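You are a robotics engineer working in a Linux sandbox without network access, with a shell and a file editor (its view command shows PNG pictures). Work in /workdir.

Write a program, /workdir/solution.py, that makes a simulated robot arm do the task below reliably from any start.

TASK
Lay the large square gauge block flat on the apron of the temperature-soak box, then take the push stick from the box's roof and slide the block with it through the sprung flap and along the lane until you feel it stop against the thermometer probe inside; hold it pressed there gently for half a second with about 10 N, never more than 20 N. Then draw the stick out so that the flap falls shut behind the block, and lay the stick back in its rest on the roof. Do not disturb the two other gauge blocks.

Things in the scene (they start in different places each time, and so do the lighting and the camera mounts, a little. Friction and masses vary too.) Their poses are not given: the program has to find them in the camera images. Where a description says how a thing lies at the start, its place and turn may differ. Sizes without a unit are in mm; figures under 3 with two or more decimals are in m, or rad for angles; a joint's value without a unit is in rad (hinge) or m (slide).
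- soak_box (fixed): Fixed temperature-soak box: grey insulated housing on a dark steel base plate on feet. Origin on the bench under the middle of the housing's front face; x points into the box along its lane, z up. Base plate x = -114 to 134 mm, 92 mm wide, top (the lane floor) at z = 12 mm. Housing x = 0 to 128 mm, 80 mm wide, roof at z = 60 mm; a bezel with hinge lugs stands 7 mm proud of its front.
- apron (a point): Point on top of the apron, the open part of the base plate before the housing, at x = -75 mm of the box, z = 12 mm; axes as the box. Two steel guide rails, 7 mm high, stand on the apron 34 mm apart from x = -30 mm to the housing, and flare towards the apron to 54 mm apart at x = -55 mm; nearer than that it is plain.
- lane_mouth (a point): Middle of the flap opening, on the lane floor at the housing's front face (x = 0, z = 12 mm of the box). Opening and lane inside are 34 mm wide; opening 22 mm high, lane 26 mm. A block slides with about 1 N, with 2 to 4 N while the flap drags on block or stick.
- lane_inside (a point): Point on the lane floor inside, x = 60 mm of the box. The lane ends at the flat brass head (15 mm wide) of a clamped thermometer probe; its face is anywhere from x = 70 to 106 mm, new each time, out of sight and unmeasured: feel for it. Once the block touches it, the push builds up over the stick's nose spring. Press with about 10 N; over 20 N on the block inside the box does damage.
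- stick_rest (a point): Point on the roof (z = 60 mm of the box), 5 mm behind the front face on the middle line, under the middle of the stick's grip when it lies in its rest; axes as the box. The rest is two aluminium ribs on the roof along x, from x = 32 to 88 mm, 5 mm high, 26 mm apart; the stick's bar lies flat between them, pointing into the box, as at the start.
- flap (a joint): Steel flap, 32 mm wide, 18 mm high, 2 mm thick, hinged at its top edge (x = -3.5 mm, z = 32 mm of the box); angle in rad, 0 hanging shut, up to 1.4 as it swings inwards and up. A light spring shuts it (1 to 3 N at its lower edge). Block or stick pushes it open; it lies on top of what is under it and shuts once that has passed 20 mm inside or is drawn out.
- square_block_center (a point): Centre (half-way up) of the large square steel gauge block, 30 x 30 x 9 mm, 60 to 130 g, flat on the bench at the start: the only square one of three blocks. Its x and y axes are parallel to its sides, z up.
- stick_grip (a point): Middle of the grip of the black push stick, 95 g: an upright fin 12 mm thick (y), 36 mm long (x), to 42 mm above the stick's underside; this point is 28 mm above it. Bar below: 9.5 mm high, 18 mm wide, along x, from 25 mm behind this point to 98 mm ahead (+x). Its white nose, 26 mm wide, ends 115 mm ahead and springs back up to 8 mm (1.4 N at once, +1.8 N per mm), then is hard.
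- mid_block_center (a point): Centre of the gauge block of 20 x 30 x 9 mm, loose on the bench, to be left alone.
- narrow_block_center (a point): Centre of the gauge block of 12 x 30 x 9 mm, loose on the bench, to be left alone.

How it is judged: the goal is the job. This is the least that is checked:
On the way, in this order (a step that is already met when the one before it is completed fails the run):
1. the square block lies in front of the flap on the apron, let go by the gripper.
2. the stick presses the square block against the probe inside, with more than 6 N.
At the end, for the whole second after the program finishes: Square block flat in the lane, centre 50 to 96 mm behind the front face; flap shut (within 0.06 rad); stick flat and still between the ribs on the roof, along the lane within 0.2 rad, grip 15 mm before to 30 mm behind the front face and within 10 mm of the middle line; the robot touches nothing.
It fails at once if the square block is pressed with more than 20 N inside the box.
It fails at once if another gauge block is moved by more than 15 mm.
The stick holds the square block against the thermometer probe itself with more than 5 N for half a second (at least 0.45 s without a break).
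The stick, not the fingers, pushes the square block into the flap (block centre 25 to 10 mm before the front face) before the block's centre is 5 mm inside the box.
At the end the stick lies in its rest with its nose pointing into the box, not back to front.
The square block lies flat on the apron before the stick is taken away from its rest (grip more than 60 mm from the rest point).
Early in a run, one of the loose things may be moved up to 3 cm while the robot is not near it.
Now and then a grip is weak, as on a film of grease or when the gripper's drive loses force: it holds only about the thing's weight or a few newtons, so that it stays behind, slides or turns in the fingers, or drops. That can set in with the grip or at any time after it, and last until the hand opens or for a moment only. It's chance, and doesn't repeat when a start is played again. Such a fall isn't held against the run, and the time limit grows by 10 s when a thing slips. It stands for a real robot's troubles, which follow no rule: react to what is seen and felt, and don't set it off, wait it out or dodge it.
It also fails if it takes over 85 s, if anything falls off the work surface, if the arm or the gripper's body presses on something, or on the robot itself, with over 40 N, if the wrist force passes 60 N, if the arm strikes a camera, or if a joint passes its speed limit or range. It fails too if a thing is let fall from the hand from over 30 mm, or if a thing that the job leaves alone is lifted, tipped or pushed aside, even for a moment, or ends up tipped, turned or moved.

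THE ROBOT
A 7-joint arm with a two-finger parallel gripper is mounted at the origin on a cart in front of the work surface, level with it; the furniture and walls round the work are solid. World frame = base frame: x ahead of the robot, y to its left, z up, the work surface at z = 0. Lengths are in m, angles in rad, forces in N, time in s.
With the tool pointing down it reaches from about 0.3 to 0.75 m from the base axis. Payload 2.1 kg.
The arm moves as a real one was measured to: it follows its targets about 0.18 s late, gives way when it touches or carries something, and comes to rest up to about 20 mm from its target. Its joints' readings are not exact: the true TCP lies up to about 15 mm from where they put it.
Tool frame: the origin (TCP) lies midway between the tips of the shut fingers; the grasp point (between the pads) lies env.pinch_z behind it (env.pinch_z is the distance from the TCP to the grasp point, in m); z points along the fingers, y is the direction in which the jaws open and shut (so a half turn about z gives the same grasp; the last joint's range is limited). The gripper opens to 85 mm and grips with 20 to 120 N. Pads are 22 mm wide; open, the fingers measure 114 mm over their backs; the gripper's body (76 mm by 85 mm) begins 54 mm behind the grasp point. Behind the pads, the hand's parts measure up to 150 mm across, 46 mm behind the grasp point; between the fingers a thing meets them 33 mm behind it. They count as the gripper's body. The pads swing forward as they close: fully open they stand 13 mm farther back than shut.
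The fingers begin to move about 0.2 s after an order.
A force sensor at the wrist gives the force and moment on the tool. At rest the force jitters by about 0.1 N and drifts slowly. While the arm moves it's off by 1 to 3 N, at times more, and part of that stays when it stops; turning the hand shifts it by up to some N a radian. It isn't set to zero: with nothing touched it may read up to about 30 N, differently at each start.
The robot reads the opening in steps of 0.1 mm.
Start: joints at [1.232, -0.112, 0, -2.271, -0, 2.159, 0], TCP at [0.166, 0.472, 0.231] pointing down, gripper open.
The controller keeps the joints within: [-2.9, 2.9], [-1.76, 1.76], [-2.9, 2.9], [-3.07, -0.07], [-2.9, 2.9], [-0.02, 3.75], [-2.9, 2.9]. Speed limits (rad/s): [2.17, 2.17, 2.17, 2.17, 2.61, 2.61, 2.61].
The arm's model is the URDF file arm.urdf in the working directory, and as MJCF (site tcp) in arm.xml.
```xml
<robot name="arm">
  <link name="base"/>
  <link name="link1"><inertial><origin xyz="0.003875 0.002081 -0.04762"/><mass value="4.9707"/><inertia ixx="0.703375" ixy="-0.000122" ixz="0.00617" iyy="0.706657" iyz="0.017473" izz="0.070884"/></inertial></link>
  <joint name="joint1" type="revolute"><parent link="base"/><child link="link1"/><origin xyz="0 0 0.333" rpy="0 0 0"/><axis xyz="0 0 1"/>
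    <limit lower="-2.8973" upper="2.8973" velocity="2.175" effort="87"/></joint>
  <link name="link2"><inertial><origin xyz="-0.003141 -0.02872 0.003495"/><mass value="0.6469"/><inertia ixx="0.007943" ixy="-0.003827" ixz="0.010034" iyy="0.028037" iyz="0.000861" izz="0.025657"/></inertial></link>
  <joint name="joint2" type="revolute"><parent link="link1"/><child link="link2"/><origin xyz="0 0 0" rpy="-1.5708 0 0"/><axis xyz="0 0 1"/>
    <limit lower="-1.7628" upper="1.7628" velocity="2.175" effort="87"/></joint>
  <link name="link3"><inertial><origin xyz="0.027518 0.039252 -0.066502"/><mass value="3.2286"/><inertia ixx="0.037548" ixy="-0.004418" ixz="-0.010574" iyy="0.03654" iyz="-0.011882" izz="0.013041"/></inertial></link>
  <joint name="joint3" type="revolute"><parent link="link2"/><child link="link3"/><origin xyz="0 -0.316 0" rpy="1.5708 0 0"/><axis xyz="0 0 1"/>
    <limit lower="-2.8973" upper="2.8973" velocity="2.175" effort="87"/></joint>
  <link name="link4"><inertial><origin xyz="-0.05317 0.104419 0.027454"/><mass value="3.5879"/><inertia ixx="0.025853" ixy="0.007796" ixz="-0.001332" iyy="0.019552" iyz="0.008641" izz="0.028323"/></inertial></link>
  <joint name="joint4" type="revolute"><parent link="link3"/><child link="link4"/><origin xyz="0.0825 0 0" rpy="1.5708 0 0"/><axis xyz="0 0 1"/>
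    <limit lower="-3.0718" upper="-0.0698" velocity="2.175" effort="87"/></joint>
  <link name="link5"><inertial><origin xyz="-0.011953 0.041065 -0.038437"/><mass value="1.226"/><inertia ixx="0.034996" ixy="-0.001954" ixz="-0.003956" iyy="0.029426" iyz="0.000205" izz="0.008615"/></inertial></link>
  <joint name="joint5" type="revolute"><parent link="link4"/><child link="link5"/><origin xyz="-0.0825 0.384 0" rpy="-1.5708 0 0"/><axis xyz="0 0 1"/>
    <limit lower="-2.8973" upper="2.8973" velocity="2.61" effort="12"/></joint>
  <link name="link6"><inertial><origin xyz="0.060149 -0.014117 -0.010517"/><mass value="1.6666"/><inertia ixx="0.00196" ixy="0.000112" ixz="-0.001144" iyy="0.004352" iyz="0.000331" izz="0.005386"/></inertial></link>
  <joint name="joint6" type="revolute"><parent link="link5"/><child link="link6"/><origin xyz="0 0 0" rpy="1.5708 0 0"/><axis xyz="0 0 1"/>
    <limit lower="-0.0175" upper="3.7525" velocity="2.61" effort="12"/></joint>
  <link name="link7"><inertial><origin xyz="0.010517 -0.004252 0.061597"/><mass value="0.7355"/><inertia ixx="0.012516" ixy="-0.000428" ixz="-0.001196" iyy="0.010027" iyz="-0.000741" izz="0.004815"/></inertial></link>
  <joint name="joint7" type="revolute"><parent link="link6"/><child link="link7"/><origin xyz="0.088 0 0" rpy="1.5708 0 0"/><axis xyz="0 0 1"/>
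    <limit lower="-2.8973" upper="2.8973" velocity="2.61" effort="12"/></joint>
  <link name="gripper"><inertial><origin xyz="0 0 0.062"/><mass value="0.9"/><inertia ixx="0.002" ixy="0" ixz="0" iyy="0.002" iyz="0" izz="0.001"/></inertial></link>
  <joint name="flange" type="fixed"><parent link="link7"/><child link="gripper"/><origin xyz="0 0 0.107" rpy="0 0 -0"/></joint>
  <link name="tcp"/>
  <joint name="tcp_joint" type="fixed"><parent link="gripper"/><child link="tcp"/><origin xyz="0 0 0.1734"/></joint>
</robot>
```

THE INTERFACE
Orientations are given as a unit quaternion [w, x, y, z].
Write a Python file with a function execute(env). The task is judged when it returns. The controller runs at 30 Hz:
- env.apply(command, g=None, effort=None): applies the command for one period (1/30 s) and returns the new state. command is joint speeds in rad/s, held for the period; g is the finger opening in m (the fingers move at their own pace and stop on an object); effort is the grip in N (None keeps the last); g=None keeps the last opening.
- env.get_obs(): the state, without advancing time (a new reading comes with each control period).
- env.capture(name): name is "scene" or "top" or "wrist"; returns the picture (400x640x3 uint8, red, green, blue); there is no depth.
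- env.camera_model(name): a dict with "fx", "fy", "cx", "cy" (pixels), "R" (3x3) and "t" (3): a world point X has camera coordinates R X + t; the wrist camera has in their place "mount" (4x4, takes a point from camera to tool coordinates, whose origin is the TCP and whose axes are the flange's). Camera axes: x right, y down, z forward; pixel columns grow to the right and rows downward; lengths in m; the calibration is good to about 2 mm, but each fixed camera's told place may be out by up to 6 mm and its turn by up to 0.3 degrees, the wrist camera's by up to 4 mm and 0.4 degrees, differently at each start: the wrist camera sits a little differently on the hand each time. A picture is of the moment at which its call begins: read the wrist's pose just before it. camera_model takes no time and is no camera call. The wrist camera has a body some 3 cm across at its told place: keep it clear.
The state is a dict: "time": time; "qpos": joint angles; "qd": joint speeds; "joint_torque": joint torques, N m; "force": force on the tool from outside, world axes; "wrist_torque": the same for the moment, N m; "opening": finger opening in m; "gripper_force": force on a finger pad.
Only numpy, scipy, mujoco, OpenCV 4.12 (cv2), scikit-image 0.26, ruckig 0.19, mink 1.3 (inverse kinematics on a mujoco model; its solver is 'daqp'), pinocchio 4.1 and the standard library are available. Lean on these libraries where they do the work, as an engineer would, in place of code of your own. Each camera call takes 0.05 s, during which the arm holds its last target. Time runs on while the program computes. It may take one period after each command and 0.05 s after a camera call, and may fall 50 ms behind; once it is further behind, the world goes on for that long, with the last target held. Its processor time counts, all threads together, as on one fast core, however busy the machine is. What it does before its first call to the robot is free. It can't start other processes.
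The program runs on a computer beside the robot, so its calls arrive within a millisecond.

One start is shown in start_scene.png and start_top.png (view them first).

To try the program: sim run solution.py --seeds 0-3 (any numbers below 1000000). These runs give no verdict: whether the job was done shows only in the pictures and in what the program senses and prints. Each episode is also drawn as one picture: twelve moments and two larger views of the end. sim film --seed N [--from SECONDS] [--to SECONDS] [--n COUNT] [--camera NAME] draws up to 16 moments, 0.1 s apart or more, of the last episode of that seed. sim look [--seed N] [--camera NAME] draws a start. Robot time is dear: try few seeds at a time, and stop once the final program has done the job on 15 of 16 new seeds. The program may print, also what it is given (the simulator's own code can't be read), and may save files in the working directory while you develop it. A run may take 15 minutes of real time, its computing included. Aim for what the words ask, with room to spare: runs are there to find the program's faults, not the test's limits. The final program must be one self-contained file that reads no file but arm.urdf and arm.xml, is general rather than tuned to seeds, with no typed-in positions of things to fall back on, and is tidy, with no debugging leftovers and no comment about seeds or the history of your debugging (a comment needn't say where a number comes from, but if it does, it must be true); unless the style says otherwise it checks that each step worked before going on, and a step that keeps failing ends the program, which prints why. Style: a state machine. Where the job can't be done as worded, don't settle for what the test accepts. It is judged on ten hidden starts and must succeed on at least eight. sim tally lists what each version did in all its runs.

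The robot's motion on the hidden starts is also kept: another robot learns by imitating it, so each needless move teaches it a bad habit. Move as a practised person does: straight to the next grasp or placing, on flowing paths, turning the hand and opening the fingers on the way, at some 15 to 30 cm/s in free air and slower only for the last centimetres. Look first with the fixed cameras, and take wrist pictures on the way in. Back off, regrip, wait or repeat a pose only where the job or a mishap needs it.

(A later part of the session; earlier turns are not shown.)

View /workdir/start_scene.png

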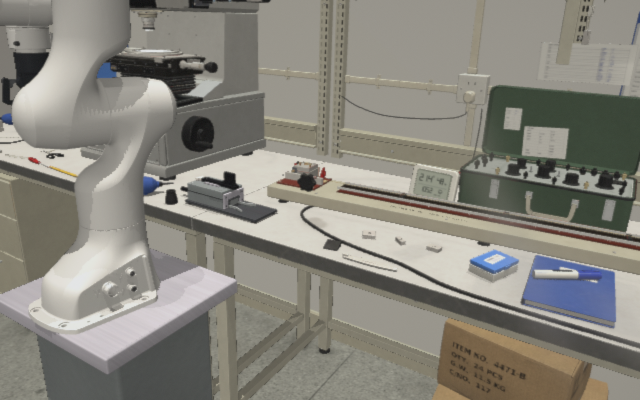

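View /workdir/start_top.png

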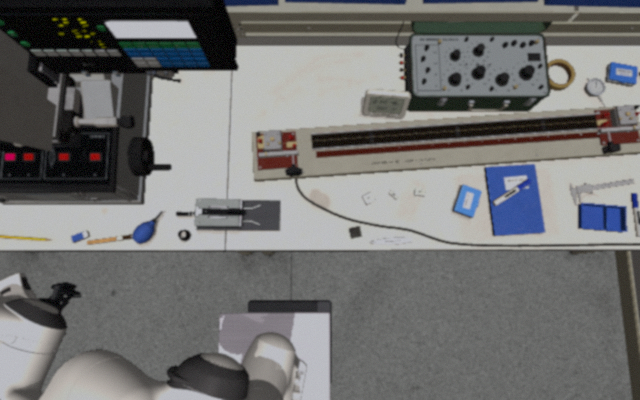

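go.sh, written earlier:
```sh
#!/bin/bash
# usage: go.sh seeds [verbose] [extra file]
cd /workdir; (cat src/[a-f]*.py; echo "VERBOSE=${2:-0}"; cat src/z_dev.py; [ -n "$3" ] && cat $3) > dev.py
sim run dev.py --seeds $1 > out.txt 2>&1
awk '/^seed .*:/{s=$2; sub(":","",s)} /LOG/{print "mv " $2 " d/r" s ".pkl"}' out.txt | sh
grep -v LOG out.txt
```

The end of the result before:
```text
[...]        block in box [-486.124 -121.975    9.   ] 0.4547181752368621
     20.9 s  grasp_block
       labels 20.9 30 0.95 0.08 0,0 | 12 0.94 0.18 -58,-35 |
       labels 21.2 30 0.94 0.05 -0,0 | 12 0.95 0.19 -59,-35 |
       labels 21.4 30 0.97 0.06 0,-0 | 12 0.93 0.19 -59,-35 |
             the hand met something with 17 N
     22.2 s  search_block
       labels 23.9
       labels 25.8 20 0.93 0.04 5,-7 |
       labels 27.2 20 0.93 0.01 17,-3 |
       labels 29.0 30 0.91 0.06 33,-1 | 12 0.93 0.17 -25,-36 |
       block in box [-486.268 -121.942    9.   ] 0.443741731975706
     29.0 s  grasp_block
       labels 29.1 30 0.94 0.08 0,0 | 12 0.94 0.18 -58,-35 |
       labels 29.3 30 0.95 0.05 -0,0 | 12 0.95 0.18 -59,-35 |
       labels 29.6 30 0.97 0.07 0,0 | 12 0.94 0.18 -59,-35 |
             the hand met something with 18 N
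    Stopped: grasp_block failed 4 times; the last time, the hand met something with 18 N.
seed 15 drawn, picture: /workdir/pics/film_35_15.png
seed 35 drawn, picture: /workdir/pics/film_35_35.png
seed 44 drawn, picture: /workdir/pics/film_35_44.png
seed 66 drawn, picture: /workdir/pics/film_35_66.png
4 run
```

```bash
cd /workdir; wc -l src/*; cat src/a_head.py src/b_top.py; cat go.sh
```

```bash
cd /workdir; cat src/c_scene.py src/d_label.py
```

```bash
cd /workdir; cat src/e_arm.py src/z_dev.py show.py
```

```bash
cd /workdir; head -c 29000 src/f_job.py
```

```bash
cd /workdir; tail -c +29001 src/f_job.py
```

```text
  142 src/a_head.py
  135 src/b_top.py
  324 src/c_scene.py
   76 src/d_label.py
  153 src/e_arm.py
  823 src/f_job.py
   32 src/z_dev.py
 1685 total
"""Put the square gauge block into the soak box with the push stick.

The job is a state machine (class Job). It stands on three helpers: Arm (smooth, closed-loop
motion), Scene (a Kalman filter over the arm's calibration and the poses of the things, fed by
wrist pictures) and the first look with the fixed cameras (find_box, find_blocks).
Lengths are in m, unless multiplied by MM.
"""
import copy
from collections import Counter, namedtuple

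import cv2
import mink
import mujoco
import numpy as np
from scipy.spatial.transform import Rotation

cv2.setNumThreads(1)

MM = 1e-3
DT = 1 / 30
REACH = (0.30, 0.75)

# The things, each in its own frame. The stick's origin is its grip point, a block's the middle of its top.
FLOOR, ROOF, BLOCK_HEIGHT, BLOCK_SIDE = 12 * MM, 60 * MM, 9 * MM, 30 * MM
APRON_X, REST_X, PROBE_X = -75 * MM, 5 * MM, (70 * MM, 106 * MM)
BLOCK_WIDTH = {"30": 30 * MM, "20": 20 * MM, "12": 12 * MM}
GRIP_HEIGHT, NOSE_X, FIN_WIDTH = 28 * MM, 115 * MM, 12 * MM
PLATE = np.array([[-114, -46, 5.5], [134, 46, 12]]) * MM
HOUSING = np.array([[-7, -40, 12], [128, 40, 60]]) * MM
BAR = np.array([[-25, -9, -28], [98, 9, -18.5]]) * MM
FIN = np.array([[-18, -6, -24], [18, 6, 14]]) * MM
BLOCK = np.array([[-15, -15, -9], [15, 15, 0]]) * MM
STICK_DOT = np.array([86.5, 0, -18]) * MM


# ---------------------------------------------------------------- geometry

def frame(xyz=(0, 0, 0), yaw=0.0, pitch=0.0, roll=0.0):
    T = np.eye(4)
    T[:3, :3] = Rotation.from_euler("ZYX", [yaw, pitch, roll]).as_matrix()
    T[:3, 3] = xyz
    return T


def angles(T):
    """Yaw, pitch and roll of a frame."""
    return Rotation.from_matrix(T[:3, :3]).as_euler("ZYX")


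def carry(T, points):
    return np.asarray(points) @ T[:3, :3].T + T[:3, 3]


def shifted(T, step):
    """T moved by step[:3] and turned about its own origin by the rotation vector step[3:]."""
    out = T.copy()
    out[:3, :3] = Rotation.from_rotvec(step[3:]).as_matrix() @ T[:3, :3]
    out[:3, 3] += step[:3]
    return out


def wrap(angle, period=2 * np.pi):
    return (angle + period / 2) % period - period / 2


inv = np.linalg.inv
norm = np.linalg.norm


class Kinematics:
    def __init__(self):
        self.model = mujoco.MjModel.from_xml_path("arm.xml")
        self.data = mujoco.MjData(self.model)

    def __call__(self, q):
        """The tool's frame and its Jacobian."""
        model, data = self.model, self.data
        data.qpos[:] = q
        mujoco.mj_kinematics(model, data)
        mujoco.mj_comPos(model, data)
        T, J = np.eye(4), np.zeros((6, 7))
        T[:3, :3], T[:3, 3] = data.site_xmat[0].reshape(3, 3), data.site_xpos[0]
        mujoco.mj_jacSite(model, data, J[:3], J[3:], 0)
        return T, J

    def inertia(self):
        """Mass matrix at the joint angles last asked for."""
        M = np.zeros((7, 7))
        mujoco.mj_fwdPosition(self.model, self.data)
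        for row, unit in zip(M, np.eye(7)):
            mujoco.mj_mulM(self.model, self.data, row, unit)
        return M


class Camera:
    def __init__(self, model, pose=None):
        self.K = np.array([[model["fx"], 0, model["cx"]], [0, model["fy"], model["cy"]], [0, 0, 1]])
        if pose is None:
            pose = np.eye(4)
            pose[:3, :3], pose[:3, 3] = model["R"], model["t"]
            pose = inv(pose)
        self.pose, self.eye = pose, pose[:3, 3]
        self.P = self.K @ inv(pose)[:3]

    def project(self, points):
        h = np.asarray(points) @ self.P[:, :3].T + self.P[:, 3]
        return h[..., :2] / np.maximum(h[..., 2:], 0.01)

    def lift(self, pixel, z):
        """Where a pixel's ray meets the level plane at height z."""
        ray = self.pose[:3, :3] @ np.linalg.solve(self.K, [*pixel, 1])
        return self.eye + ray * (z - self.eye[2]) / ray[2]

    def rectify(self, image, corner, step, size):
        """Map of the level plane through corner; columns run along world x, rows along world y."""
        H = self.P @ np.array([[step, 0, corner[0]], [0, step, corner[1]], [0, 0, corner[2]], [0, 0, 1]])
        return cv2.warpPerspective(image, H, size, flags=cv2.INTER_LINEAR | cv2.WARP_INVERSE_MAP)


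def sample(image, pixels):
    flat = pixels.reshape(-1, pixels.shape[-2], 2).astype(np.float32)
    out = cv2.remap(image, flat, None, cv2.INTER_LINEAR, borderMode=cv2.BORDER_REPLICATE)
    return out.reshape(pixels.shape[:-1] + image.shape[2:])


def peaks(score, radius, least):
    """(column, row) of the local maxima above least, best first."""
    top = cv2.dilate(score, np.ones((2 * radius + 1,) * 2, np.uint8))
    rows, cols = np.nonzero((score >= top) & (score > least))
    return np.c_[cols, rows][np.argsort(-score[rows, cols])]


def summit(values):
    """Where the parabola through three evenly spaced values peaks, from the middle one."""
    a, b, c = values
    return np.clip(0.5 * (a - c) / np.minimum(a - 2 * b + c, -1e-9), -0.5, 0.5)


def blur(image, sigma):
    return cv2.GaussianBlur(image, (0, 0), sigma)


# ---------------------------------------------------------------- first look, with the fixed cameras

class BenchMap:
    """The top camera's view of the bench within reach; shade is 1 on the bare bench."""
    STEP, SIZE = 2 * MM, (280, 750)

    def __init__(self, image, camera, z):
        self.camera = camera
        self.corner = np.array([0.22, -REACH[1], z])
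        colour = camera.rectify(image.astype(np.float32), self.corner, self.STEP, self.SIZE) + 1
        rows, cols = np.indices(colour.shape[:2])
        radius = norm(self.place(np.dstack([cols, rows])), axis=2)
        self.in_reach = (radius > REACH[0]) & (radius < REACH[1])
        near = colour[self.in_reach][::7]
        bright = near[near.sum(1) > np.percentile(near.sum(1), 75)]
        colour /= np.median(bright, axis=0)
        self.shade = colour.mean(2)
        smooth = blur(colour, 1.0)
        tint = abs(np.log(smooth[..., 0] / smooth[..., 2]))
        self.clutter = (self.shade < 0.6) | (tint > 0.11)
        # Small dark patches are the blocks' own shadows; clutter that borders a broad thing may be tall.
        _, parts, stats, _ = cv2.connectedComponentsWithStats(self.clutter.astype(np.uint8))
        low = self.clutter & (stats[:, cv2.CC_STAT_AREA] > 130)[parts]
        not_bench = ((self.shade < 0.8) | self.clutter).astype(np.uint8)
        broad = cv2.morphologyEx(not_bench, cv2.MORPH_OPEN, np.ones((18, 18), np.uint8))
        tall = cv2.dilate((low & (cv2.dilate(broad, np.ones((7, 7), np.uint8)) > 0)).astype(np.uint8), np.ones((3, 3), np.uint8))
        self.clearance = self.STEP * np.dstack([cv2.distanceTransform(1 - mask, cv2.DIST_L2, 3) - cv2.distanceTransform(mask, cv2.DIST_L2, 3)
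                                                for mask in (low.astype(np.uint8), tall)])

    def place(self, cell):
        return self.corner[:2] + np.asarray(cell) * self.STEP

    def room(self, places):
        """Distances from each place to the nearest clutter and to the nearest tall clutter."""
        return sample(self.clearance, (places - self.corner[:2]) / self.STEP)


def find_box(bench):
    """Frame of the soak box and the quality of the match: a dark plate with the black stick on it."""
    step = 3 * bench.STEP
    shade = cv2.blur(bench.shade, (3, 3))[::3, ::3]
    dark, black = np.clip((0.8 - shade) / 0.15, 0, 1), np.clip((0.4 - shade) / 0.2, 0, 1)
    ys, xs = (np.indices((55, 55)) - 27) * step
    best = (-np.inf, None, None)
    for yaw in np.radians(np.arange(0, 360, 5)):
        x, y = xs * np.cos(yaw) + ys * np.sin(yaw), abs(ys * np.cos(yaw) - xs * np.sin(yaw))
        outside = np.maximum(np.maximum(PLATE[0, 0] - x, x - PLATE[1, 0]), y - PLATE[1, 1])
        apron = x < 0

        def mean_over(region):
            return (region / region.sum()).astype(np.float32)

        inner, rim = (outside < 0) & (outside > -0.016), (outside > 0) & (outside < 0.016)
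        outline = mean_over(inner) + mean_over(inner & apron) - mean_over(rim) - mean_over(rim & apron)
        roof = (x > 0) & (x < 0.09)
        stick = mean_over(roof & (y < 0.008)) - mean_over(roof & (y > 0.018) & (y < 0.034))
        score = cv2.filter2D(dark, -1, outline / 2) + 0.3 * cv2.filter2D(black, -1, stick)
        _, value, _, cell = cv2.minMaxLoc(score, bench.in_reach[::3, ::3].astype(np.uint8))
        if value > best[0]:
            best = (value, cell, yaw)
    value, cell, yaw = best
    return frame([*bench.place(3 * np.array(cell)), 0], yaw), value


def side_match(grey, camera, T):
    """How well an oblique picture shows the square block's dark side faces near the pose T."""
    half, slack, zoom = np.array([13, 8]), np.array([7, 7]), 4
    middle = camera.project(carry(T, BLOCK.mean(0)))
    pixels = (camera.project(carry(T, corners(BLOCK))) - middle + half + 0.5) * zoom - 0.5
    template = np.ones((2 * half[::-1] + 1) * zoom, np.float32)
    for points, value in ((pixels, 0), (pixels[CORNERS[:, 2] == 1], 1)):
        cv2.fillConvexPoly(template, cv2.convexHull(np.rint(points).astype(np.int32)), value)
    template = blur(cv2.resize(template, None, fx=1 / zoom, fy=1 / zoom, interpolation=cv2.INTER_AREA), 0.6)
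    near = cv2.dilate((template < 0.7).astype(np.uint8), np.ones((5, 7), np.uint8))
    patch = cv2.getRectSubPix(grey, tuple(2 * (half + slack) + 1), tuple(middle))
    return np.nan_to_num(cv2.matchTemplate(patch, template, cv2.TM_CCOEFF_NORMED, mask=near), posinf=0).max()


def find_blocks(bench, side_view, side_camera):
    """Places that may hold the square block, likeliest first, as (merit, xy, yaw).

    Each small dark spot is taken for a label, and the patch round it is fitted with the picture
    of each size of block: a top face, a label and four rims (side faces or shadows).
    The oblique camera then has its say on the best of them.
    """
    shade = bench.shade
    free = cv2.erode((~bench.clutter).astype(np.uint8), np.ones((5, 5), np.uint8)).astype(np.float32)
    soft = blur(shade, 0.7)
    around = [np.roll(soft, np.rint([4.4 * np.cos(a), 4.4 * np.sin(a)]).astype(int), (0, 1))
              for a in np.arange(12) * np.pi / 6]
    spot = np.sort(around, axis=0)[2] / soft - 1
    roomy = bench.in_reach & (cv2.blur(free, (5, 5)) > 0.9) & (cv2.blur(free, (25, 25)) > 0.5)
    grid = np.indices((27, 27)).reshape(2, -1)[::-1].T - 13.0
    grid = grid[norm(grid, axis=1) < 13.5]
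    xs, ys = grid.T * bench.STEP

    def inside(distance):
        return 1 / (1 + np.exp(np.clip(distance / (1.3 * MM), -30, 30)))

    shapes, bases = [], []
    for name, width in BLOCK_WIDTH.items():
        for yaw in np.radians(np.arange(0, 90 if name == "30" else 180, 7.5)):
            u, v = xs * np.cos(yaw) + ys * np.sin(yaw), ys * np.cos(yaw) - xs * np.sin(yaw)
            du, dv = abs(u) - BLOCK_SIDE / 2, abs(v) - width / 2
            rims = [inside(abs(s * a - half - 1.2 * MM) - 1.2 * MM) * inside(across - 1 * MM)
                    for a, half, across in ((u, BLOCK_SIDE / 2, dv), (v, width / 2, du)) for s in (1, -1)]
            label = np.exp(-(u / (4.6 * MM)) ** 2 - (v / (4.6 * MM)) ** 2)
            bases.append([np.ones_like(u), xs / 0.03, ys / 0.03, inside(du) * inside(dv), label, *rims])
            shapes.append((name, yaw))
    bases = np.array(bases, np.float32)
    square = np.array([name == "30" for name, _ in shapes])
    shifts = (np.indices((5, 5)).reshape(2, -1).T - 2) * 0.5
    found = []
    for cell in peaks(spot * roomy, 2, 0.015)[:120]:
        weight = sample(free, (cell + grid)[None])[0]
        patches = sample(shade, cell + shifts[:, None] + grid) * weight
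        A = bases * weight
        gram, moment = A @ A.transpose(0, 2, 1) + 1e-3 * np.eye(9), (A @ patches.T).astype(float)
        energy = (patches.astype(float) ** 2).sum(1)
        plain = energy - (moment[0, :3] * np.linalg.solve(gram[0, :3, :3], moment[0, :3])).sum(0)
        fit = np.linalg.solve(gram, moment)
        left = (energy - (moment * fit).sum(1)) / plain
        left[fit[:, 4] > -0.02] = 1
        shape, shift = np.unravel_index(left[square].argmin(), left[square].shape)
        as_square, as_other = left[square].min(), left[~square].min()
        merit = (1.2 * np.log(as_other / as_square) - 0.8 * np.log(as_square) + 3 * np.log(weight.mean())
                 + 0.5 * np.log(min(spot[cell[1], cell[0]] / 0.06, 1)) - 4 * max(0, -0.16 - fit[shape, 4, shift]))
        found.append((merit, bench.place(cell + shifts[shift]), shapes[shape][1]))
    found.sort(key=lambda entry: -entry[0])
    grey = cv2.cvtColor(side_view, cv2.COLOR_RGB2GRAY).astype(np.float32)
    found = [(merit + 2 * side_match(grey, side_camera, frame([*xy, BLOCK_HEIGHT], yaw)), xy, yaw)
             for merit, xy, yaw in found[:25]]
    return sorted(found, key=lambda entry: -entry[0])


#!/bin/bash
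# usage: go.sh seeds [verbose] [extra file]
cd /workdir; (cat src/[a-f]*.py; echo "VERBOSE=${2:-0}"; cat src/z_dev.py; [ -n "$3" ] && cat $3) > dev.py
sim run dev.py --seeds $1 > out.txt 2>&1
awk '/^seed .*:/{s=$2; sub(":","",s)} /LOG/{print "mv " $2 " d/r" s ".pkl"}' out.txt | sh
grep -v LOG out.txt | sed 's/np.float32//g' | uniq | cut -c1-220 | head -${N:-250}
```

```text
# ---------------------------------------------------------------- wrist pictures

CORNERS = np.indices((2, 2, 2)).reshape(3, -1).T
UP = np.array([0.0, 0.0, 1.0])


def corners(solid):
    return np.where(CORNERS, solid[1], solid[0])


def tip_setback(opening):
    """How far the fingertips stand behind the TCP; they swing on links as they open."""
    return 56.9 * MM - np.sqrt((57.2 * MM) ** 2 - (opening / 2 - 5.7 * MM) ** 2)


def outline(camera, T, solid):
    """Pixels and indices of the corners that bound a box's image, in order."""
    pixels = camera.project(carry(T, corners(solid)))
    order = cv2.convexHull(pixels.astype(np.float32), returnPoints=False).ravel()
    return pixels[order], order


def covered(pixels, polygons, margin):
    out = np.zeros(len(pixels), bool)
    for polygon in polygons:
        side = np.roll(polygon, -1, 0) - polygon
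        outward = side[:, ::-1] * [1, -1] / (norm(side, axis=1)[:, None] + 1e-9)
        out |= (((pixels[:, None] - polygon) * outward).sum(2) < margin).all(1)
    return out


def line(a, b, bright, spacing=5 * MM, half_width=0.0):
    """Sample rows [point, tangent, direction to the brighter side, half width] along an edge.

    With a half width the line is a bright stripe, and its middle is measured.
    """
    a, b = np.asarray(a, float), np.asarray(b, float)
    n = max(2, int(norm(b - a) / spacing))
    rows = np.empty((n, 10))
    rows[:, :3] = a + (b - a) * (np.arange(n)[:, None] + 0.5) / n
    rows[:, 3:6], rows[:, 6:9], rows[:, 9] = (b - a) / norm(b - a), bright, half_width
    return rows


def silhouette(camera, T, solid, spacing, rounding=0.0):
    """Sample rows round the image of a dark box whose edges are rounded."""
    core = solid + np.array([[rounding], [-rounding]])
    ring, eye = corners(core)[outline(camera, T, core)[1]], carry(inv(T), camera.eye)
    rows = [np.zeros((0, 10))]
    for a, b in zip(ring, np.roll(ring, -1, 0)):
        if norm(b - a) > 10 * MM:
            out = np.cross(b - a, a - eye)
            out *= np.sign(out @ (a - core.mean(0))) / norm(out)
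            rows.append(line(a + rounding * out, b + rounding * out, out, spacing))
    return np.vstack(rows)


# Middle lines of the guide rails and of the ribs of the rest.
STRIPES = np.vstack([line(np.multiply(a, [MM, s * MM, MM]), np.multiply(b, [MM, s * MM, MM]), [0, 1, 0], 4 * MM, 1.7 * MM)
                     for s in (1, -1)
                     for a, b in (((-53, 28.3, 19.5), (-32, 19.9, 19.5)), ((-28, 19, 19.5), (-9, 19, 19.5)),
                                  ((36, 15, 65), (84, 15, 65)))])


class Shot:
    """A wrist picture and the arm's readings at that moment."""

    def __init__(self, image, obs):
        self.image, self.q, self.opening = image, np.array(obs["qpos"]), obs["opening"]
        self.grey = cv2.cvtColor(image, cv2.COLOR_RGB2GRAY).astype(np.float32)
        self.smooth = blur(self.grey, 0.8)

    def hand(self, camera, tool):
        """Outlines of the hand's own parts in the picture."""
        gap, tip = self.opening / 2, -tip_setback(self.opening)
        solids = [np.array([[-0.02, -0.05, -0.085], [0.04, 0.05, -0.068]])]
        for s in (1, -1):
            solids.append(np.array([[-0.012, s * gap, tip - 0.04], [0.012, s * (gap + 0.009), tip]]))
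            solids.append(np.array([[-0.012, s * (gap + 0.004), tip - 0.06], [0.014, s * (gap + 0.016), tip - 0.012]]))
            solids.append(np.array([[-0.021, s * gap * 0.7, -0.085], [0.02, s * (gap + 0.03), tip - 0.036]]))
        return [outline(camera, tool, solid)[0] for solid in solids]

    def geometry(self, camera, T, rows):
        """Pixels, unit normals and half widths (pixels) of sample rows."""
        pixel, along, across = (camera.project(carry(T, rows[:, :3] + d))
                                for d in (0, MM * rows[:, 3:6], MM * rows[:, 6:9]))
        normal = (along - pixel)[:, ::-1] * [1, -1]
        normal /= norm(normal, axis=1)[:, None] + 1e-9
        scale = ((across - pixel) * normal).sum(1)
        return pixel, normal * np.where(scale < 0, -1, 1)[:, None], abs(scale) * rows[:, 9] / MM

    def contrast(self, pixel, normal, half_width):
        """Step in brightness across an edge, or from a stripe's middle to its sides; also relative."""
        span = (normal * (1.2 + 1.3 * half_width[:, None]))
        before, here, after = (sample(self.smooth, pixel + k * span) for k in (-1, 0, 1))
        stripe = here - (before + after) / 2 - 0.25 * abs(after - before)
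        step = np.where(half_width > 0, stripe, after - before)
        return step, step / ((before + after) / 2 + 8)

    def edges(self, pixel, normal, half_width, reach):
        """Distance along each normal to the likeliest edge, and whether there is one."""
        offsets = np.arange(-reach - 1, reach + 1.1, 0.5)
        tangent = normal[:, ::-1] * [1, -1]
        steps = [self.contrast(pixel + offsets[:, None, None] * normal + k * tangent, normal, half_width)
                 for k in (-1.5, 0, 1.5)]
        step, relative = np.mean(steps, axis=0)
        is_peak = (step[1:-1] >= step[:-2]) & (step[1:-1] > step[2:])
        merit = is_peak * np.clip(relative[1:-1], 0, 0.3) * np.exp(-(offsets[1:-1, None] / reach) ** 2)
        k, i = merit.argmax(0) + 1, np.arange(len(pixel))
        fine = summit([step[k - 1, i], step[k, i], step[k + 1, i]])
        return offsets[k] + 0.5 * fine, is_peak[k - 1, i] & (relative[k, i] > 0.07)

    def dot(self, near, radius, reach):
        """Pixel of a white dot of this radius on black, within reach of near; None if there is none."""
        n = int(reach + 3 * radius)
        patch = cv2.getRectSubPix(self.smooth, (2 * n + 1, 2 * n + 1), tuple(np.rint(near).astype(float)))
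        ring = np.max([np.roll(patch, np.rint([1.9 * radius * np.cos(a), 1.9 * radius * np.sin(a)]).astype(int), (0, 1))
                       for a in np.arange(12) * np.pi / 6], axis=0)
        offsets = np.indices(patch.shape)[::-1].transpose(1, 2, 0) - n
        ratio = blur(patch, 0.4 * radius) / (ring + 6) * (norm(offsets, axis=2) <= reach)
        best = np.unravel_index(ratio.argmax(), ratio.shape)
        if ratio[best] < 1.4:
            return None
        weight = np.clip((patch - ring[best]) / (patch[best] - ring[best]) - 0.25, 0, 0.4)
        weight *= norm(offsets - offsets[best], axis=2) < 1.8 * radius
        pixel = np.rint(near) + (weight[..., None] * offsets).sum((0, 1)) / weight.sum()
        return pixel if in_picture(pixel, radius) else None


def in_picture(pixels, margin=4):
    return ((pixels > margin) & (pixels < np.array([639, 399]) - margin)).all(-1)


class Scene:
    """Kalman filter over the joints' reading errors, the wrist camera's mount and the things' poses.

    Poses are in the world, except those of the hand itself and of what it holds: in the tool frame.
    """
    SLOT = {"joints": slice(0, 7), "mount": slice(7, 13), "box": slice(13, 19),
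            "block": slice(19, 25), "stick": slice(25, 31)}

    def __init__(self, model):
        self.model, self.kin = model, Kinematics()
        self.joints = np.zeros(7)
        self.pose = {"mount": np.array(model["mount"]), "hand": np.eye(4),
                     "box": np.eye(4), "block": np.eye(4), "stick": np.eye(4)}
        self.in_hand = {"hand"}
        self.cov = np.diag(np.r_[[0.006] * 7, [3 * MM] * 3, [0.004] * 3, [1] * 18] ** 2)

    def put(self, name, T, spread, in_hand=False):
        """Start a thing's estimate afresh; spread is the deviation of its shift and turn."""
        slot = self.SLOT[name]
        self.cov[slot], self.cov[:, slot] = 0, 0
        self.cov[slot, slot] = np.diag(np.maximum(spread, 1e-5) ** 2)
        self.pose[name] = T
        (self.in_hand.add if in_hand else self.in_hand.discard)(name)

    def loosen(self, name, spread):
        slot = self.SLOT[name]
        self.cov[slot, slot] += np.diag(np.square(spread))

    def fork(self):
        """A copy to try a fit on."""
        other = copy.copy(self)
        other.pose, other.cov, other.in_hand = dict(self.pose), self.cov.copy(), set(self.in_hand)
        return other

    def tool(self, q):
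        return self.kin(q + self.joints)[0]

    def world(self, name, q):
        return self.tool(q) @ self.pose[name] if name in self.in_hand else self.pose[name]

    def camera(self, q):
        return Camera(self.model, self.tool(q) @ self.pose["mount"])

    def _trial(self, q, name, dx):
        tool, J = self.kin(q + self.joints + dx[:7])
        camera = Camera(self.model, tool @ shifted(self.pose["mount"], dx[self.SLOT["mount"]]))
        T = shifted(self.pose[name], dx[self.SLOT[name]]) if name in self.SLOT else self.pose[name]
        return tool, J, camera, tool @ T if name in self.in_hand else T

    def _linearise(self, q, name, dx, points, normals):
        """Predicted pixel coordinates along the normals, and their derivatives by the state."""
        tool, J, camera, T = self._trial(q, name, dx)
        X = carry(T, points)
        pixels, depth = camera.project(X), X @ camera.P[2, :3] + camera.P[2, 3]
        value = (pixels * normals).sum(1)
        G = (normals @ camera.P[:2, :3] - value[:, None] * camera.P[2, :3]) / depth[:, None]

        def twist(origin, axes):
            return np.hstack([G @ axes, np.cross(X - origin, G) @ axes])

        H = np.zeros((len(X), len(self.cov)))
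        held = name in self.in_hand
        H[:, self.SLOT["mount"]] = -twist(camera.eye, tool[:3, :3])
        if not held:
            H[:, :7] = -twist(tool[:3, 3], np.eye(3)) @ J
        if name in self.SLOT:
            H[:, self.SLOT[name]] = twist(T[:3, 3], tool[:3, :3] if held else np.eye(3))
        return value, H

    def _solve(self, q, name, dx, points, normals, measured, sigma, tolerances):
        prior = inv(self.cov)
        for tolerance in tolerances:
            value, H = self._linearise(q, name, dx, points, normals)
            error = measured - value
            weighted = H.T / (sigma ** 2 * (1 + (error / tolerance) ** 2))
            information = prior + weighted @ H
            step = np.linalg.solve(information, weighted @ (error + H @ dx)) - dx
            dx, error = dx + step, error - H @ step
        return dx, information, error

    def _commit(self, dx, information):
        self.joints = self.joints + dx[:7]
        for name in ("mount", "box", "block", "stick"):
            self.pose[name] = shifted(self.pose[name], dx[self.SLOT[name]])
        cov = inv(information)
        self.cov = (cov + cov.T) / 2

    def sight(self, shot, name, points, pixels, sigma):
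        """Take in the pixels at which points of a thing are seen."""
        normals = np.tile(np.eye(2), (len(points), 1))
        self._commit(*self._solve(shot.q, name, np.zeros(len(self.cov)), np.repeat(points, 2, 0), normals,
                                  np.ravel(pixels), sigma, (1e3, 1e3))[:2])

    def visible(self, shot, name, tool, camera, T):
        """Sample rows on a thing's edges that the camera should see."""
        def unhidden(rows, polygons, margin):
            pixels = camera.project(carry(T, rows[:, :3]))
            return rows[in_picture(pixels) & ~covered(pixels, polygons, margin)]

        if name == "hand":
            gap, tip = shot.opening / 2, -tip_setback(shot.opening)
            rows = [line([0.009, -gap, tip - 0.004], [0.009, -gap, tip - 0.028], [0, 1, 0], 2 * MM)]
            for s in (1, -1):
                rows.append(line([-0.011, s * (gap + 0.0015), tip], [-0.011, s * (gap + 0.0065), tip], UP, 0.7 * MM))
                rows.append(line([-0.008, s * gap, tip], [0.007, s * gap, tip], [0, -s, 0], 1.5 * MM))
            return np.vstack(rows)
        hand = shot.hand(camera, tool)
        if name == "stick":
            bar, fin = (outline(camera, T, solid)[0] for solid in (BAR, FIN))
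            rows = np.vstack([unhidden(silhouette(camera, T, BAR, 3 * MM, 1.2 * MM), [fin], 2),
                              unhidden(silhouette(camera, T, FIN, 3 * MM, 4.5 * MM), [bar], 1)])
            low = carry(T, rows[:, :3])[:, 2] < ROOF - 6 * MM
            housing = outline(camera, self.pose["box"], HOUSING)[0]
            return unhidden(np.vstack([rows[~low], unhidden(rows[low], [housing], 3)]), hand, 4)
        stick, block = (tool @ self.pose[n] if n in self.in_hand else self.pose[n] for n in ("stick", "block"))
        hand += [outline(camera, stick, solid)[0] for solid in (BAR, FIN)] + [outline(camera, block, BLOCK)[0]]
        low = np.vstack([silhouette(camera, T, PLATE, 6 * MM), STRIPES[STRIPES[:, 2] < ROOF]])
        low = unhidden(low, [outline(camera, T, HOUSING)[0]], 3)
        return unhidden(np.vstack([low, STRIPES[STRIPES[:, 2] > ROOF]]), hand, 4)

    def search(self, shot, name, steps):
        """Of the given state steps for a thing's pose, the one that puts its edges best on the picture's."""
        tool, _, camera, T = self._trial(shot.q, name, np.zeros(len(self.cov)))
        rows = self.visible(shot, name, tool, camera, T)
        dx = np.zeros(len(self.cov))
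        if len(rows) < 8:
            return dx
        rows = rows[::max(1, len(rows) // 60)]
        slot = self.SLOT["mount" if name == "hand" else name]
        pixel, normal, half_width = shot.geometry(camera, T, rows)
        slopes = [self._linearise(shot.q, name, dx, rows[:, :3], np.tile(axis, (len(rows), 1)))[1][:, slot]
                  for axis in np.eye(2)]
        moved = pixel + np.stack([steps @ slope.T for slope in slopes], axis=-1)
        relative = shot.contrast(moved, normal, half_width)[1]
        dx[slot] = steps[np.clip(relative, -0.1, 0.3).mean(1).argmax()]
        return dx

    def fit(self, shot, name, steps=None, reaches=(6, 3), least=0.55):
        """Fit a thing's edges to a picture and take the result in; False if too few of them agree."""
        dx = np.zeros(len(self.cov)) if steps is None else self.search(shot, name, steps)
        for reach in reaches:
            tool, _, camera, T = self._trial(shot.q, name, dx)
            rows = self.visible(shot, name, tool, camera, T)
            if len(rows) < 12:
                return False
            pixel, normal, half_width = shot.geometry(camera, T, rows)
            distance, found = shot.edges(pixel, normal, half_width, reach)
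            if found.sum() < 10:
                return False
            measured = (pixel * normal).sum(1) + distance
            dx, information, error = self._solve(shot.q, name, dx, rows[found, :3], normal[found], measured[found],
                                                 1.5, (reach / 2, reach / 4, 0.6))
        agree = (abs(error) < 1.0).sum() / len(rows)
        self.debug = (name, pixel, pixel + normal * distance[:, None], found, error, agree)  #DBG
        if agree >= least:
            self._commit(dx, information)
        return agree >= least


def stick_through_dot(shot, camera, dot, yaw):
    """The likeliest pose of a fallen stick whose white dot is seen at this pixel; yaw is a rough guess."""
    def poses(heights, yaws, pitches):
        z, turn, pitch = (axis.ravel() for axis in np.meshgrid(heights, yaws, pitches))
        R = Rotation.from_euler("ZY", np.c_[turn, pitch]).as_matrix()
        ray = camera.lift(dot, 0) - camera.eye
        return R, camera.eye + np.outer((z - camera.eye[2]) / ray[2], ray) - R @ STICK_DOT

    def best(R, origins, inner, outer):
        dark, light = (np.log(sample(shot.smooth, camera.project(points @ R.transpose(0, 2, 1) + origins[:, None])) + 8)
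                       for points in (inner, outer))
        k = np.clip(light - dark, -0.2, 0.45).mean(1).argmax()
        T = np.eye(4)
        T[:3, :3], T[:3, 3] = R[k], origins[k]
        return T

    def rim(grow):
        sides = [[x, s * (9 + grow), -21] for x in range(-20, 96, 6) for s in (1, -1)]
        ends = [[x, y, -20] for x in (-25 - grow, 98 + grow) for y in np.linspace(-6, 6, 6)]
        return np.array(sides + ends) * MM

    rough = best(*poses([0.03], yaw + np.arange(-1.2, 1.2, 0.03), [0]), rim(-6), rim(6))
    yaws = angles(rough)[0] + np.arange(-0.12, 0.125, 0.012)
    return best(*poses(np.arange(0.01, 0.11, 0.005), yaws, np.arange(-0.72, 0.2, 0.06)), rim(-1.2), rim(1.2))


def lattice(*axes):
    """All combinations of pose steps; each axis is None or (half range, spacing)."""
    values = [[0.0] if axis is None else np.arange(-axis[0], axis[0] + axis[1] / 2, axis[1]) for axis in axes]
    return np.stack(np.meshgrid(*values), axis=-1).reshape(-1, len(axes))


class Labels:
    """Reads the numbers printed in the middle of the gauge blocks."""
    STEP, HALF, TURNS = 0.4 * MM, 16, 60
    # Pen strokes of the figures in mm, and where they stand on each block.
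    STROKES = {"0": [(1.4 * np.cos(a), 2.5 * np.sin(a)) for a in np.linspace(0, 2 * np.pi, 17)],
               "1": [(0, 2.7), (0, -2.7)],
               "2": [(-1.5, 2.2), (-0.3, 2.7), (0.9, 2.2), (1.2, 1.1), (0.3, -0.6), (-1.2, -2.5), (1.7, -2.5)],
               "3": [(-1, 2.5), (-0.1, 2.7), (0.9, 2.3), (1.1, 1.5), (0.8, 0.6), (0, 0.1), (1, -0.4), (1.2, -1.3),
                     (0.8, -2.2), (-0.2, -2.6), (-1.1, -2.3)]}
    PLACES = {"30": (-2.2, 2.3), "20": (-2.3, 2.2), "12": (-2.0, 2.1)}

    def __init__(self):
        size = 2 * self.HALF + 1
        self.disc = norm(np.indices((size, size)) - self.HALF, axis=0) <= self.HALF
        self.kinds, glyphs = [], []
        for name, places in self.PLACES.items():
            for yaw in np.arange(self.TURNS) * 2 * np.pi / self.TURNS:
                canvas = np.zeros((5 * size, 5 * size), np.uint8)
                for figure, x in zip(name, places):
                    points = (np.add(self.STROKES[figure], [x, 0]) * MM) @ frame(yaw=yaw)[:2, :2].T
                    cells = np.rint(5 * (points / self.STEP + self.HALF) + 2).astype(np.int32)
                    cv2.polylines(canvas, [cells], False, 255, 10)
                glyphs.append(blur(cv2.resize(canvas.astype(np.float32), (size, size), interpolation=cv2.INTER_AREA), 1.1))
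                self.kinds.append((name, yaw))
        self.glyphs = np.dstack(glyphs)

    def normalised(self, windows):
        flat = windows[..., self.disc]
        flat = flat - flat.mean(-1, keepdims=True)
        return flat / (norm(flat, axis=-1, keepdims=True) + 1e-6)

    def bank(self, travel):
        """The figures as they look sharp, and smeared by the camera's travel (m/s) during an exposure."""
        banks = [self.glyphs]
        for exposure in (0.015, 0.03):
            half = travel[::-1] * exposure / 2 / self.STEP
            if 1.2 < norm(half) < 10:
                shifts = np.rint(np.linspace(-1, 1, 9)[:, None] * half).astype(int)
                banks.append(sum(np.roll(self.glyphs, shift, (0, 1)) for shift in shifts))
        return self.normalised(np.dstack(banks).transpose(2, 0, 1))

    def read(self, shot, camera, centre, radius, travel):
        """Blocks within radius of centre (a point level with their tops): (match, lead, name, frame)."""
        n = int(radius / self.STEP) + self.HALF
        corner = centre - np.array([n, n, 0]) * self.STEP
        plane = np.log(camera.rectify(shot.grey, corner, self.STEP, (2 * n + 1,) * 2) + 5)
        ink = cv2.morphologyEx(blur(plane, 0.7), cv2.MORPH_BLACKHAT, np.ones((13, 13), np.uint8))
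        coarse = cv2.resize(np.minimum(ink, 0.3), None, fx=0.25, fy=0.25, interpolation=cv2.INTER_AREA)
        cells = peaks(blur(coarse, 1.6) - blur(coarse, 3.5), 3, 0.012) * 4 + 2
        border = self.HALF + 5
        cells = cells[((cells >= border) & (cells <= 2 * n - border)).all(1)]
        cells = cells[in_picture(camera.project(corner + np.c_[cells, np.zeros(len(cells))] * self.STEP), 10)][:80]
        rim = norm(np.indices((2 * border + 1,) * 2) - border, axis=0) > self.HALF + 2
        bank, found = self.bank(travel), []
        for col, row in cells:
            area = np.s_[row - border:row + border + 1, col - border:col + border + 1]
            patch = ink[area]
            darkest, brightest = np.sort(plane[area][rim])[[rim.sum() // 10, -rim.sum() // 20]]
            if brightest - darkest > 0.95 or np.mean(patch[rim] > 0.4 * patch[~rim].max()) > 0.25:
                continue
            windows = self.normalised(np.lib.stride_tricks.sliding_window_view(patch, self.disc.shape))
            if (windows[1::2, 1::2].reshape(25, -1) @ bank[::2].T).max() < 0.7:
                continue
            score = (windows.reshape(121, -1) @ bank.T).reshape(11, 11, -1, 3, self.TURNS).max(2)
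            i, j, kind, turn = np.unravel_index(score.argmax(), score.shape)
            second, match = np.sort(score.max((0, 1, 3)))[1:]
            if match < 0.87 or not (0 < i < 10 and 0 < j < 10):
                continue
            best = score[:, :, kind]
            cell = [col + j - 5 + summit(best[i, j - 1:j + 2, turn]), row + i - 5 + summit(best[i - 1:i + 2, j, turn]), 0]
            name, yaw = self.kinds[kind * self.TURNS + turn]
            yaw += summit(best[i, j].take([turn - 1, turn, turn + 1], mode="wrap")) * 2 * np.pi / self.TURNS
            found.append((match, match - second, name, frame(corner + np.multiply(cell, self.STEP), yaw)))
        return found
```

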